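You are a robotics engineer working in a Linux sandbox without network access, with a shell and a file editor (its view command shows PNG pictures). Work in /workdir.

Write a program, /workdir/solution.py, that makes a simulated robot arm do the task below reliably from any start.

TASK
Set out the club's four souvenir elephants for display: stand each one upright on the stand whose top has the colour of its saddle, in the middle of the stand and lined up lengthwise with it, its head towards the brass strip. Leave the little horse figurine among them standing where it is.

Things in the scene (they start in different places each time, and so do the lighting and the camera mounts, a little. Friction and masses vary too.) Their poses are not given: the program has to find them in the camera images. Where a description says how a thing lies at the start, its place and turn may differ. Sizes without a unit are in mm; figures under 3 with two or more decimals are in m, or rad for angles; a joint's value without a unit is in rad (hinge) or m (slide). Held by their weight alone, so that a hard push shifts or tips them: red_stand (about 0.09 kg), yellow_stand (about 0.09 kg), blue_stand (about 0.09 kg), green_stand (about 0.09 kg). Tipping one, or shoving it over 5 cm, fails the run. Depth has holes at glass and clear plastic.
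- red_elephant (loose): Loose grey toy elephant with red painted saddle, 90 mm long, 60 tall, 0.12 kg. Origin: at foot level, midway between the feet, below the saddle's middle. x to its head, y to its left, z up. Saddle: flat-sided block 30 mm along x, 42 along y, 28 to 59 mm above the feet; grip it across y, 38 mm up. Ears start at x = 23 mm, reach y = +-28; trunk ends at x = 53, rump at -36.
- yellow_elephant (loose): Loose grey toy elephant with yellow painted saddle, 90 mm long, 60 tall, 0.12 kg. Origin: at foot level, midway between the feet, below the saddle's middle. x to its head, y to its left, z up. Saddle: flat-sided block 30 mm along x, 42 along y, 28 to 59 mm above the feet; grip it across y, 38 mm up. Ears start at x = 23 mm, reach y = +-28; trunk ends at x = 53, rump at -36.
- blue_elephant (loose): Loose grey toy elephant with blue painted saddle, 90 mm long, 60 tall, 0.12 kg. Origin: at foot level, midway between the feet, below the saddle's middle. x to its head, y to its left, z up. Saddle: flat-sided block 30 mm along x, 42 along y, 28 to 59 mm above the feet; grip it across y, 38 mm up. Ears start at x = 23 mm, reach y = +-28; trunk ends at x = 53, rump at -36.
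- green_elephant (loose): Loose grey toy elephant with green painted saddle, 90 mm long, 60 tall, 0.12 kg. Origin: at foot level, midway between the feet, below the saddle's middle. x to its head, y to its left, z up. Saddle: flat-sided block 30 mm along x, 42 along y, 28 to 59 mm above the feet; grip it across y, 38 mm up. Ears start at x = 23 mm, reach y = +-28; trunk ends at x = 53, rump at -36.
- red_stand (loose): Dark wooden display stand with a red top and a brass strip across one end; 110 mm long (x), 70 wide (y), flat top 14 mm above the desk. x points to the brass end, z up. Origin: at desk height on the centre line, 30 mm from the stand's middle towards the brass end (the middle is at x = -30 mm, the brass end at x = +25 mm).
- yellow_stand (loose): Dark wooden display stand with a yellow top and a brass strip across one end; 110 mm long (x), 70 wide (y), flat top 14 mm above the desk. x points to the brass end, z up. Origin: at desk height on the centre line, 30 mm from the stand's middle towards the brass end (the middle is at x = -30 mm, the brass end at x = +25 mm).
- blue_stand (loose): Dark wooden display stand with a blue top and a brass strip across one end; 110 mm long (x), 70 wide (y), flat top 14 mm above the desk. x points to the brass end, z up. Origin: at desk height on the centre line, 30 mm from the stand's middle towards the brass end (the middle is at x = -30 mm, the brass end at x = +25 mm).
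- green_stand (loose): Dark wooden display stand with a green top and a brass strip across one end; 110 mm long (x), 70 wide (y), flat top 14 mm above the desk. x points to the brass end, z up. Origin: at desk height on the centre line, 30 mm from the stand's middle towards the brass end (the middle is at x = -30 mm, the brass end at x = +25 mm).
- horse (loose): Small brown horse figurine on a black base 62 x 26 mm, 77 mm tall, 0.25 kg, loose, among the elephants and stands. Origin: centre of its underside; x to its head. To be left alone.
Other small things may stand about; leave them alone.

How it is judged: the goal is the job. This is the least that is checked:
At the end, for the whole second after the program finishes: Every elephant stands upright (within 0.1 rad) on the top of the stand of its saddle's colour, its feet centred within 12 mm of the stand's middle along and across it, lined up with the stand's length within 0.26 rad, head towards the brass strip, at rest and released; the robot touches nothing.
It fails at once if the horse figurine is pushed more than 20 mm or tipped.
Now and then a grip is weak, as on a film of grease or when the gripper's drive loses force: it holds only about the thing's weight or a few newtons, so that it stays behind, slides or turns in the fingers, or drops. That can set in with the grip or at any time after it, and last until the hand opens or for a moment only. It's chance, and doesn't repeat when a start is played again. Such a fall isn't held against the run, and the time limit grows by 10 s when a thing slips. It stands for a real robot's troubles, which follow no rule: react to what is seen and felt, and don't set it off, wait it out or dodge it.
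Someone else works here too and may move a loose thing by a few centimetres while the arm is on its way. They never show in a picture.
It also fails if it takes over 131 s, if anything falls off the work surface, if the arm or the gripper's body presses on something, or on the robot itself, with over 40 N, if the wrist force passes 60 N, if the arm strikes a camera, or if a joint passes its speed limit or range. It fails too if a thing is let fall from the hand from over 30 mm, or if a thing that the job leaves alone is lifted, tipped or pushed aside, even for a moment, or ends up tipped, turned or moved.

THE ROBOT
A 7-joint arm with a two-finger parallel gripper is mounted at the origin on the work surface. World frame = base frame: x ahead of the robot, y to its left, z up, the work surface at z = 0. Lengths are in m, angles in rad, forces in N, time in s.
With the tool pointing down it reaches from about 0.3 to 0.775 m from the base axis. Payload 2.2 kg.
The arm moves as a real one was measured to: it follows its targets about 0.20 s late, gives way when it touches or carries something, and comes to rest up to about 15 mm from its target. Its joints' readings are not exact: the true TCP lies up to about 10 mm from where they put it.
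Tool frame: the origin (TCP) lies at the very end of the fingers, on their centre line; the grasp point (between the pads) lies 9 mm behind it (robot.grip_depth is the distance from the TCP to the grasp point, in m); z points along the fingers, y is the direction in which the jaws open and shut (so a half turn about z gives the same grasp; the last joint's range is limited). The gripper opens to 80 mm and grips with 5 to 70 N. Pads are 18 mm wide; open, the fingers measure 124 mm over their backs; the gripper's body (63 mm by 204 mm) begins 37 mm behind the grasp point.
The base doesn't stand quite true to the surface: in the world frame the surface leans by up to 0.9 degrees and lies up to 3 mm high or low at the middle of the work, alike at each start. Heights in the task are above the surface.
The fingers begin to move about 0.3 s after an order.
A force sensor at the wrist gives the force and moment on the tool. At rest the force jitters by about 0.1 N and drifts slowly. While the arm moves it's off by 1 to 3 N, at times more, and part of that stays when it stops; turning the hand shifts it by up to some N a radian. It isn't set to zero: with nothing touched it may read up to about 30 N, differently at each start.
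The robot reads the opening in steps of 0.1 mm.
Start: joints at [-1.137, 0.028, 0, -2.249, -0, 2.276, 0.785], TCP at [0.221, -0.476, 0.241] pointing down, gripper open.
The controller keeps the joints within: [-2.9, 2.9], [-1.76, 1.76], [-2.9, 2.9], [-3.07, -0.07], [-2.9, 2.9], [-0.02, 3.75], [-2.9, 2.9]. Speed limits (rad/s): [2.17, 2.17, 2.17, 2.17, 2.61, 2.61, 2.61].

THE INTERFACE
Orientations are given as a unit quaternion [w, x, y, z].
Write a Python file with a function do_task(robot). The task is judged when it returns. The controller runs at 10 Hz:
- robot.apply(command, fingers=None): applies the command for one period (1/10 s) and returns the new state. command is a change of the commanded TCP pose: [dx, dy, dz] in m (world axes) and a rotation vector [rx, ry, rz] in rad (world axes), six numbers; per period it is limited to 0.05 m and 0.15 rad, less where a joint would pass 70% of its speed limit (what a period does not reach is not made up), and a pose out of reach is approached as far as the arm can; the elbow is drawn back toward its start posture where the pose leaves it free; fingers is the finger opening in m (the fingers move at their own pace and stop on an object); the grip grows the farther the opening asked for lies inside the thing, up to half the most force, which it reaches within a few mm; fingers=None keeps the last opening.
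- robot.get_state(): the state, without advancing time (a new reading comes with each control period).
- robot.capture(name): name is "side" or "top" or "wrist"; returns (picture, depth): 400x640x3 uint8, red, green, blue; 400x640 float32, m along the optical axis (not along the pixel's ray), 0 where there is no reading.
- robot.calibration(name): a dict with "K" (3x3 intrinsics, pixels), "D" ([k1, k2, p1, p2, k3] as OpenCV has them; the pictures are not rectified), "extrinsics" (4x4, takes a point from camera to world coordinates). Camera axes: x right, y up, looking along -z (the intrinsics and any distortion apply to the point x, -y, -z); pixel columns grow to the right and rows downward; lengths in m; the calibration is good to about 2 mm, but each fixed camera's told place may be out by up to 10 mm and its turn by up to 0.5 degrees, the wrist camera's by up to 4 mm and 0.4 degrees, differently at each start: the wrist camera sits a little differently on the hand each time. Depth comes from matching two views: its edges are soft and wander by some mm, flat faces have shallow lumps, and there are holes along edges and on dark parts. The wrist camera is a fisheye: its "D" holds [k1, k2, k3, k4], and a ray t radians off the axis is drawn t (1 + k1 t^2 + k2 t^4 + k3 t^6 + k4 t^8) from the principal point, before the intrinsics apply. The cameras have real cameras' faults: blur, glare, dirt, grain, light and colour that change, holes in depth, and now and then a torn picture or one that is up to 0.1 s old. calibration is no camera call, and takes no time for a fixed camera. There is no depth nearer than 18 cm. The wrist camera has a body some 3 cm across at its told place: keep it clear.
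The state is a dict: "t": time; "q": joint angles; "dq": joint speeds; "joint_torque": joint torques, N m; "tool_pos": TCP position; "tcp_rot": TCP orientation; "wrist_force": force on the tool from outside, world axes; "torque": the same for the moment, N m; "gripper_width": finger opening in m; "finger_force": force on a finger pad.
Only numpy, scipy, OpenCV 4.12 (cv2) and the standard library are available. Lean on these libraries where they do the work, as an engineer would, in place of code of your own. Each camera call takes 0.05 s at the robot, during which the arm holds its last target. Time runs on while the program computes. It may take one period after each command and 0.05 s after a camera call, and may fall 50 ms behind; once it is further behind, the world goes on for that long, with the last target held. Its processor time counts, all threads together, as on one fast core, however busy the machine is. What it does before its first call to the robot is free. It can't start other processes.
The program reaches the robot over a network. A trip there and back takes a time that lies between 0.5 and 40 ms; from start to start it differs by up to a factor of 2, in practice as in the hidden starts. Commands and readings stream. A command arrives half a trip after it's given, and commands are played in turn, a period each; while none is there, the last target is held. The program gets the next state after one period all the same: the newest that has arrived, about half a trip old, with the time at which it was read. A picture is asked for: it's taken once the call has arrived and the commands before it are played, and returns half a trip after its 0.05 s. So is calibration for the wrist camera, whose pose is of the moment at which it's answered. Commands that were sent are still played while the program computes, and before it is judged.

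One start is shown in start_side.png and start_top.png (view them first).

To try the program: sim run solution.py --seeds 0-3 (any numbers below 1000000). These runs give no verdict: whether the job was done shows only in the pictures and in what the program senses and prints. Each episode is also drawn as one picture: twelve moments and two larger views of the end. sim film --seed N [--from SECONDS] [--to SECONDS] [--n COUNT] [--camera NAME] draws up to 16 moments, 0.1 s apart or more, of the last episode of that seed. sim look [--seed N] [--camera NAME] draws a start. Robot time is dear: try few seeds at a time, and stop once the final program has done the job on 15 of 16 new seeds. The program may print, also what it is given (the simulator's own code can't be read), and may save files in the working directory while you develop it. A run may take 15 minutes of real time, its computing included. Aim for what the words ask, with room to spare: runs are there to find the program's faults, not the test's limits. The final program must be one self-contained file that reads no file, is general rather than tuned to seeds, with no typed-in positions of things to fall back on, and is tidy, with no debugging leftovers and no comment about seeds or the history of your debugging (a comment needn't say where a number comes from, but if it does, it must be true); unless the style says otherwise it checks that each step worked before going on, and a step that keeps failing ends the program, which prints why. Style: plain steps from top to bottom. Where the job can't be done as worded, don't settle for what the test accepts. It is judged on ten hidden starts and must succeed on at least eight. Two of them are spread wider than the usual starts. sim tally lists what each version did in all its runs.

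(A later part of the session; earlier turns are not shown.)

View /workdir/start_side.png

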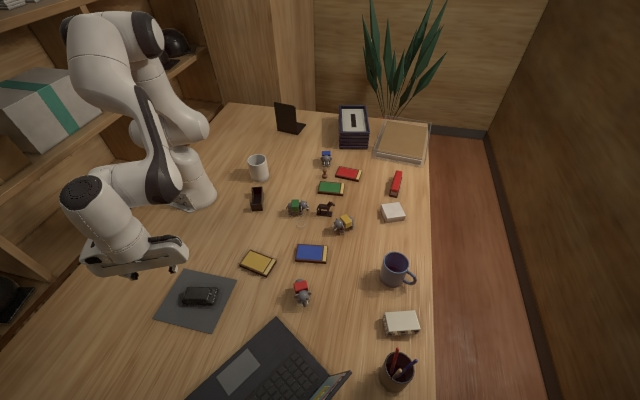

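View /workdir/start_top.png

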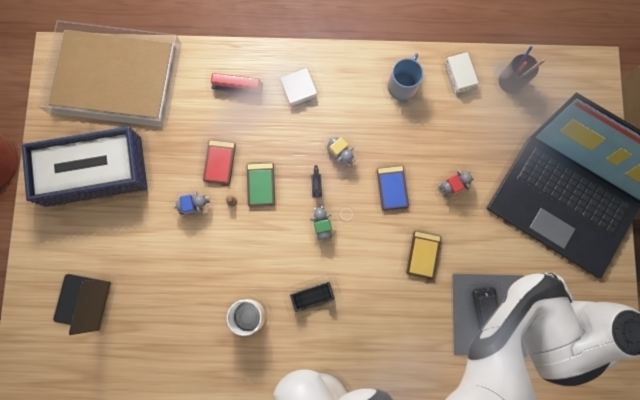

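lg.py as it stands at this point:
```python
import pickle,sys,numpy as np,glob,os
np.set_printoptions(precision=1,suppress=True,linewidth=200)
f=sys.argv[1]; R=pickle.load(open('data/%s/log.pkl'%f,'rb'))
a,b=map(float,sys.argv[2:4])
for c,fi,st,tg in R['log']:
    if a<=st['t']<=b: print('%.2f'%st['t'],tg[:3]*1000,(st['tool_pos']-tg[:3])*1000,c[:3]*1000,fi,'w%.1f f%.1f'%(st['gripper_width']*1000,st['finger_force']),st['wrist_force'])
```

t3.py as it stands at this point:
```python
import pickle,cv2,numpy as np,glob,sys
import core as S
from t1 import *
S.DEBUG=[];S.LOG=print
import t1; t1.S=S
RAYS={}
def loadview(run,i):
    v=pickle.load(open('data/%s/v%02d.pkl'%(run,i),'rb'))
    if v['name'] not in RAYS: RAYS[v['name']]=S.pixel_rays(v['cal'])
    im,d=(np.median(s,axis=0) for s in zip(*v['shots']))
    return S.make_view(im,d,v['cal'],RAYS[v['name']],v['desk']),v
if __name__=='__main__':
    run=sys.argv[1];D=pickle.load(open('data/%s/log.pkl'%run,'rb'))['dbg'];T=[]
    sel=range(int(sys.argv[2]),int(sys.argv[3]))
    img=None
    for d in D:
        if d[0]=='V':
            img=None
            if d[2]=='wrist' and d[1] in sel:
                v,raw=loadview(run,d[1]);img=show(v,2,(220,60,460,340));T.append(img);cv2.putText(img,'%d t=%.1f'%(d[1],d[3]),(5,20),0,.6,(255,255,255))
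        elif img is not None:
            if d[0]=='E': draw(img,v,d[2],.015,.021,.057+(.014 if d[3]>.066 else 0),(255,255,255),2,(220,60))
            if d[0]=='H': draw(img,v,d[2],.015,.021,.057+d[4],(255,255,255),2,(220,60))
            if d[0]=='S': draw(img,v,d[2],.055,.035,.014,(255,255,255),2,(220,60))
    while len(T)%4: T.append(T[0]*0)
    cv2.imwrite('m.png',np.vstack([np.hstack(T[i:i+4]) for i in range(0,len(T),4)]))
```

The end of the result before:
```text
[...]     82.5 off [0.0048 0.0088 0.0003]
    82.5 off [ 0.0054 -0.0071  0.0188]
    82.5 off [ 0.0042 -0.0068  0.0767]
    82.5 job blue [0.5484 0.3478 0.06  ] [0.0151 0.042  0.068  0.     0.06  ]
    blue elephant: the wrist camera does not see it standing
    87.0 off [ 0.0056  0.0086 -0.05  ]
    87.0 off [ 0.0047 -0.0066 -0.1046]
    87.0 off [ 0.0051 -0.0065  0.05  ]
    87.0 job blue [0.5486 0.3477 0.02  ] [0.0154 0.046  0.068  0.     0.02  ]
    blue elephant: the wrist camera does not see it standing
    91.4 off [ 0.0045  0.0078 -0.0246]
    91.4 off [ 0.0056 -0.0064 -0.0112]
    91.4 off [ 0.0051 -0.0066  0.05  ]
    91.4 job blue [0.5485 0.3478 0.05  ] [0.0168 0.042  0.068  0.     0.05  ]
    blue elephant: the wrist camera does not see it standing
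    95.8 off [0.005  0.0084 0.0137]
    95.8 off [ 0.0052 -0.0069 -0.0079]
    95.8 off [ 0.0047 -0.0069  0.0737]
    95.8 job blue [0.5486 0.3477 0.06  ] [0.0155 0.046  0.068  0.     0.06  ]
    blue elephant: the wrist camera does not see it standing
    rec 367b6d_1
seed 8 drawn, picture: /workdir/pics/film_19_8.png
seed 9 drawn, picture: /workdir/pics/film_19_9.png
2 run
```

```bash
cd /workdir; python3 lg.py 367b6d_1 59.5 62.2; python3 lg.py 367b6d_1 38.6 41; cat > t4.py <<'E'
from t3 import *
def dv(d,a,b):
    v=cv2.applyColorMap(np.clip((np.nan_to_num(d)-a)/(b-a)*255,0,255).astype(np.uint8),cv2.COLORMAP_TURBO); v[np.isnan(d)]=0; return v
def at(run,t):
    D=pickle.load(open('data/%s/log.pkl'%run,'rb'))['dbg'];i=min((abs(d[3]-t),k) for k,d in enumerate(D) if d[0]=='V')[1]
    print(run,D[i])
    for d in D[i+1:]:
        if d[0]=='V':break
        if d[0]!='L': print('   ',*d)
    return loadview(run,D[i][1])
if __name__=='__main__':
    T=[]
    for a in sys.argv[1:]:
        run,t=a.split(':');v,raw=at(run,float(t))
        box=(200,70,480,320) if raw['name']=='wrist' else (100,60,580,360);sc=1.7 if raw['name']=='wrist' else 1
        x0,y0,x1,y1=box
        T.append(np.vstack([cv2.resize(x,(476,425) if sc>1 else (680,425)) for x in (show(v,1,box),dv(v.points[y0:y1,x0:x1,2],-.01,.1))]))
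    cv2.imwrite('m.png',np.hstack(T))
E
python3 t4.py 367b6d_1:34.8 367b6d_1:58 367b6d_1:76 9d0838_0:40.6; cp m.png m2.png;  python3 t4.py 9d0838_0:0 9d0838_0:56.9
```

View /workdir/m2.png

View /workdir/m.png

```text
59.50 [686.5 -98.7  86.5] [-2.  -4.4 -2.6] [0.8 1.5 1.4] None w68.0 f0.0 [ -9.7  -5.9 -14. ]
59.60 [686.5 -98.7  86.5] [-0.1 -3.5 -1.1] [-0.3  0.6  0.3] None w68.0 f0.0 [ -9.6  -6.  -13.6]
59.70 [686.5 -98.7  86.5] [ 1.5 -2.6  0.4] [-1.   0.1 -0.7] None w68.0 f0.0 [ -9.9  -5.7 -13.3]
59.80 [686.5 -98.7  86.5] [ 2.1 -1.9  0.9] [-1.1 -0.1 -0.9] None w68.0 f0.0 [ -9.4  -5.4 -13.3]
60.01 [686.5 -98.7  86.2] [ 1.9 -2.2  0.7] [-0.7 -0.1 -0.8] None w68.0 f0.0 [ -9.8  -5.5 -13.4]
60.11 [686.4 -98.6  84.6] [ 1.8 -2.5  1.9] [-0.2  0.6 -1.4] None w68.0 f0.0 [-10.   -5.6 -13.5]
60.21 [686.3 -98.4  81.1] [ 1.7 -2.8  4.7] [-0.3  0.9 -3.6] None w68.0 f0.0 [ -9.9  -5.9 -13.3]
60.31 [686.1 -98.   75.7] [ 1.4 -3.1  8.8] [-0.2  0.9 -5.9] None w68.0 f0.0 [ -9.6  -6.3 -13. ]
60.41 [685.8 -97.6  69. ] [ 0.8 -3.  12.7] [ 0.   0.7 -7.2] None w68.0 f0.0 [-10.1  -6.1 -13. ]
60.51 [685.6 -97.1  62.4] [-0.5 -2.4 14.7] [ 0.1  0.6 -7. ] None w68.0 f0.0 [ -9.8  -6.2 -13.3]
60.61 [685.4 -96.8  57. ] [-1.1 -1.7 13.9] [ 0.2  0.5 -5.6] None w68.0 f0.0 [ -9.7  -5.5 -13. ]
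60.71 [685.2 -96.5  53.5] [-1.4 -1.  10.3] [ 0.2  0.3 -3.7] None w68.0 f0.0 [-10.8  -6.3 -13.2]
60.81 [685.2 -96.4  51.9] [-1.8 -0.5  5.2] [ 0.2  0.1 -1.6] None w68.0 f0.0 [-10.2  -5.8 -13. ]
60.91 [685.2 -96.4  51.5] [-2.  -0.1  0.7] [ 0.4 -0.   0. ] None w68.0 f0.0 [-13.4  -4.9  -7.9]
61.01 [685.2 -96.4  51.5] [-0.6 -0.1  0.5] [0. 0. 0.] 0.068 w68.0 f0.0 [ -9.8  -5.4 -12.5]
61.11 [685.2 -96.4  51.5] [-0.3 -0.1  0.5] [0. 0. 0.] 0.068 w68.0 f0.0 [-10.   -6.  -12.6]
61.21 [685.2 -96.4  51.5] [-0.1 -0.1  0.5] [0. 0. 0.] 0.068 w68.0 f0.0 [ -9.7  -6.  -12.9]
61.31 [685.2 -96.4  51.5] [-0.  -0.1  0.5] [0. 0. 0.] 0.068 w68.0 f0.0 [-10.   -5.9 -12.6]
61.41 [685.2 -96.4  51.5] [ 0.  -0.1  0.5] [0. 0. 0.] 0.068 w68.0 f0.0 [-10.   -5.8 -12.8]
61.51 [685.2 -96.4  51.5] [ 0.  -0.1  0.5] [0. 0. 0.] 0.068 w68.0 f0.0 [ -9.9  -6.  -12.7]
61.61 [685.2 -96.4  52.6] [ 0.  -0.1 -0.5] [-1.  -0.   2.1] None w68.0 f0.0 [ -9.9  -5.7 -12.8]
61.71 [685.2 -96.4  57.1] [ 0.1 -0.  -5. ] [-1.3  0.1  8.8] None w68.0 f0.0 [ -9.9  -6.2 -13. ]
61.81 [685.2 -96.4  67. ] [  0.6  -0.2 -14.4] [-3.3  0.4 10.5] None w68.0 f0.0 [ -9.3  -6.3 -13.4]
61.91 [685.2 -96.4  82.2] [  1.9  -0.6 -27.7] [-0.1  0.1 16.2] None w68.0 f0.0 [ -9.9  -6.6 -14.1]
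62.01 [685.2 -96.4 101. ] [  2.4  -0.9 -40.5] [-0.1  0.1 19. ] None w68.0 f0.0 [-11.5  -5.7 -14. ]
62.11 [685.2 -96.4 120.7] [  3.6  -1.2 -47.8] [ 0.   0.1 19.9] None w68.0 f0.0 [ -8.7  -5.7 -14.1]
38.60 [326.8 350.1  37.6] [ 0.8 -0.6  0.9] [0. 0. 0.] 0.0 w68.0 f0.0 [ -9.5  -6.1 -13.4]
38.70 [326.8 350.1  37.6] [ 0.9 -0.8  0.8] [0. 0. 0.] 0.0 w63.9 f0.0 [ -9.6  -5.9 -13.5]
38.80 [326.8 350.1  37.6] [ 0.9 -0.8  0.8] [0. 0. 0.] 0.0 w54.8 f0.0 [ -9.6  -6.  -13.4]
38.90 [326.8 350.1  37.6] [ 0.8 -0.7  0.8] [0. 0. 0.] 0.0 w44.8 f0.2 [-10.1  -5.8 -13.3]
39.00 [326.8 350.1  37.6] [ 0.6 -0.6  0.8] [0. 0. 0.] 0.0 w41.8 f35.0 [ -9.9  -6.  -11.9]
39.10 [326.8 350.1  37.6] [ 0.6 -0.6  0.8] [0. 0. 0.] 0.0 w41.8 f35.0 [-10.2  -6.1 -11.3]
39.31 [326.8 350.1  38.4] [ 0.6 -0.5 -0. ] [-0.7 -0.3  1.4] None w42.0 f3.3 [ -9.5  -5.7 -13.2]
39.41 [326.8 350.1  41.7] [ 0.6 -0.5 -3.4] [-0.9 -1.2  6.1] None w42.0 f3.3 [ -9.6  -5.8 -13.2]
39.51 [326.8 350.1  49. ] [  0.6  -0.5 -10.7] [-2.6 -2.4  7. ] None w42.0 f3.3 [ -9.6  -5.9 -13.6]
39.61 [326.8 350.1  60.3] [  0.4  -0.9 -21.7] [-0.5  0.1 12.3] None w42.0 f3.3 [ -9.1  -5.6 -14.1]
39.71 [326.8 350.1  74.2] [  0.2  -1.7 -32.7] [ 0.2 -0.1 14.6] None w42.0 f3.3 [-10.1  -5.4 -15.2]
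39.81 [326.8 350.1  88.8] [  1.1  -1.8 -39.5] [ 0.3 -0.2 14.9] None w42.0 f3.3 [-10.9  -6.3 -15.4]
39.91 [326.8 350.1 103.4] [  2.8  -1.  -41.4] [-0.1 -0.1 14.8] None w41.8 f3.3 [ -9.8  -5.9 -14.7]
40.01 [326.8 350.1 118. ] [  4.6  -0.  -40.4] [-0.1 -0.1 14.7] None w22.6 f0.0 [ -9.5  -5.2 -13.5]
40.11 [326.8 350.1 118. ] [  6.1   0.6 -23.8] [0. 0. 0.] 0.068 w4.7 f0.0 [ -9.5  -5.3 -13.4]
40.21 [326.8 350.1 118. ] [ 7.1  1.1 -9. ] [0. 0. 0.] 0.068 w0.6 f0.0 [-10.3  -5.3 -12.9]
40.31 [326.8 350.1 118. ] [ 7.4  1.8 -0.4] [0. 0. 0.] 0.068 w0.4 f0.0 [ -9.7  -5.9 -11.4]
40.41 [326.8 350.1 118. ] [6.8 1.9 1.9] [0. 0. 0.] 0.068 w4.5 f0.0 [ -9.6  -5.7 -12.5]
40.51 [326.8 350.1 118. ] [5.7 1.3 1.1] [0. 0. 0.] 0.068 w13.7 f0.0 [ -9.9  -5.9 -13.3]
40.61 [326.8 350.1 118. ] [4.9 0.7 0.4] [0. 0. 0.] 0.068 w23.7 f0.0 [ -9.4  -6.  -13.3]
40.71 [326.8 350.1 118. ] [4.5 0.6 0.2] [0. 0. 0.] 0.068 w33.6 f0.0 [ -9.2  -6.  -13.6]
40.81 [326.8 350.1 118. ] [4.3 0.7 0.1] [0. 0. 0.] 0.068 w43.7 f0.0 [ -9.5  -5.8 -13.3]
40.91 [326.8 350.1 118. ] [4.1 0.9 0.1] [0. 0. 0.] 0.068 w53.6 f0.0 [ -9.6  -5.8 -13.7]
367b6d_1 ('V', 11, 'wrist', 34.7833)
    E red [0.329 0.351 0.865] 0.059 0.0054 [0.468 0.517 0.47  0.455]
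367b6d_1 ('V', 19, 'wrist', 57.9917)
    E blue [ 0.686 -0.099  1.279] 0.059 0.0052 [0.478 0.575 0.811 0.729]
367b6d_1 ('V', 25, 'wrist', 76.4333)
    E blue [0.537 0.346 0.06 ] 0.073 0.0051 [0.009 0.502 0.591 0.659]
9d0838_0 ('V', 11, 'wrist', 40.65)
    E red [ 0.518 -0.06  -3.022] 0.059 0.0057 [0.551 0.617 0.507 0.603]
9d0838_0 ('V', 0, 'top', 0.075)
    E red [ 0.498 -0.077 -3.032] 0.058 0.0062 [0.425 0.73  0.721 0.75 ]
    E red [ 0.508 -0.022 -0.182] 0.053 0.0132 [ 0.111  0.006  0.378 -0.024]
    E red [0.262 0.533 1.269] 0.08 0.0137 [-0.001  0.047 -0.032  0.285]
    S red [0.508 0.355 0.047] 0.72 [np.float32(2.76), np.float32(1.34)] [1.085 0.897 1.026 0.238]
    S red [ 0.502 -0.47   2.593] 0.46 [np.float32(0.04), np.float32(0.29)] [ 0.211 -0.017  0.04   0.23 ]
    S red [ 0.509 -0.473  2.593] 0.48 [np.float32(0.05), np.float32(0.05)] [0.051 0.062 0.04  0.279]
    E yellow [ 0.623 -0.164 -0.997] 0.059 0.0073 [0.779 0.006 0.499 0.203]
    S yellow [ 0.38  -0.203 -0.136] 0.75 [np.float32(2.31), np.float32(1.78)] [ 0.54  -0.206  0.433 -0.067]
    S yellow [0.628 0.043 2.999] 0.68 [np.float32(-0.15), np.float32(0.49)] [ 0.028  0.175 -0.006 -1.09 ]
    S yellow [0.516 0.352 3.212] 0.72 [np.float32(0.55), np.float32(1.05)] [ 0.058  0.23  -0.635 -1.079]
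    E blue [0.434 0.054 3.01 ] 0.058 0.006 [0.657 0.813 0.897 1.069]
    E blue [0.611 0.471 1.873] 0.049 0.0299 [0.619 0.628 0.197 0.021]
    E blue [0.557 0.458 1.954] 0.051 0.0265 [0.464 0.59  0.149 0.05 ]
    S blue [ 0.408  0.175 -0.06 ] 0.73 [np.float32(3.78), np.float32(2.12)] [1.218 1.051 1.334 1.146]
    E green [ 0.615 -0.058  2.306] 0.061 0.0069 [0.741 0.648 0.693 0.693]
    S green [ 0.623  0.049 -0.143] 0.69 [np.float32(3.55), np.float32(2.01)] [0.619 0.854 0.928 0.899]
9d0838_0 ('V', 16, 'top', 56.8667)
    E red [0.515 0.354 0.05 ] 0.072 0.0069 [1.034 0.656 0.811 0.236]
    E red [ 0.504 -0.021 -0.17 ] 0.053 0.0134 [ 0.038  0.045  0.563 -0.005]
    E red [0.265 0.541 1.279] 0.076 0.0163 [ 0.229 -0.006 -0.014  0.257]
    S red [0.508 0.349 0.107] 0.67 [np.float32(1.84), np.float32(1.0)] [0.836 0.833 0.048 0.88 ]
    S red [ 0.515 -0.486 -0.739] 0.48 [np.float32(0.1), np.float32(0.06)] [0.034 0.118 0.072 0.028]
    S red [ 0.372 -0.688  4.143] 0.46 [np.float32(0.05), np.float32(0.26)] [-0.023 -0.011  0.039  0.03 ]
    E yellow [ 0.624 -0.163 -0.987] 0.061 0.0066 [0.714 0.037 0.529 0.219]
    S yellow [ 0.374 -0.202 -0.13 ] 0.79 [np.float32(2.18), np.float32(1.75)] [-0.36   0.571  0.392 -0.273]
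    S yellow [0.627 0.045 3.025] 0.67 [np.float32(0.32), np.float32(0.37)] [ 0.128 -0.118 -0.193 -0.759]
    S yellow [0.518 0.365 3.228] 0.67 [np.float32(0.25), np.float32(0.39)] [ 0.686  0.053  0.358 -0.234]
    E blue [ 0.416  0.175 -0.07 ] 0.073 0.0062 [0.774 0.562 1.516 0.349]
    E blue [0.527 0.456 1.753] 0.048 0.0214 [ 0.243  0.895  0.833 -0.063]
    E blue [0.607 0.471 1.853] 0.055 0.0298 [0.567 0.841 0.054 0.042]
    E blue [0.506 0.505 0.292] 0.048 0.0295 [0.679 0.398 0.135 0.01 ]
    S blue [ 0.41   0.175 -0.06 ] 0.69 [np.float32(3.0), np.float32(2.07)] [0.303 1.072 1.438 1.023]
    S blue [ 0.214 -0.448  3.172] 0.47 [np.float32(0.11), np.float32(0.29)] [-0.006 -0.009 -0.016  0.012]
    E green [ 0.63   0.051 -0.07 ] 0.072 0.0068 [0.666 0.429 1.172 0.11 ]
    S green [ 0.623  0.049 -0.15 ] 0.67 [np.float32(2.99), np.float32(2.16)] [0.592 0.768 1.076 0.75 ]
```

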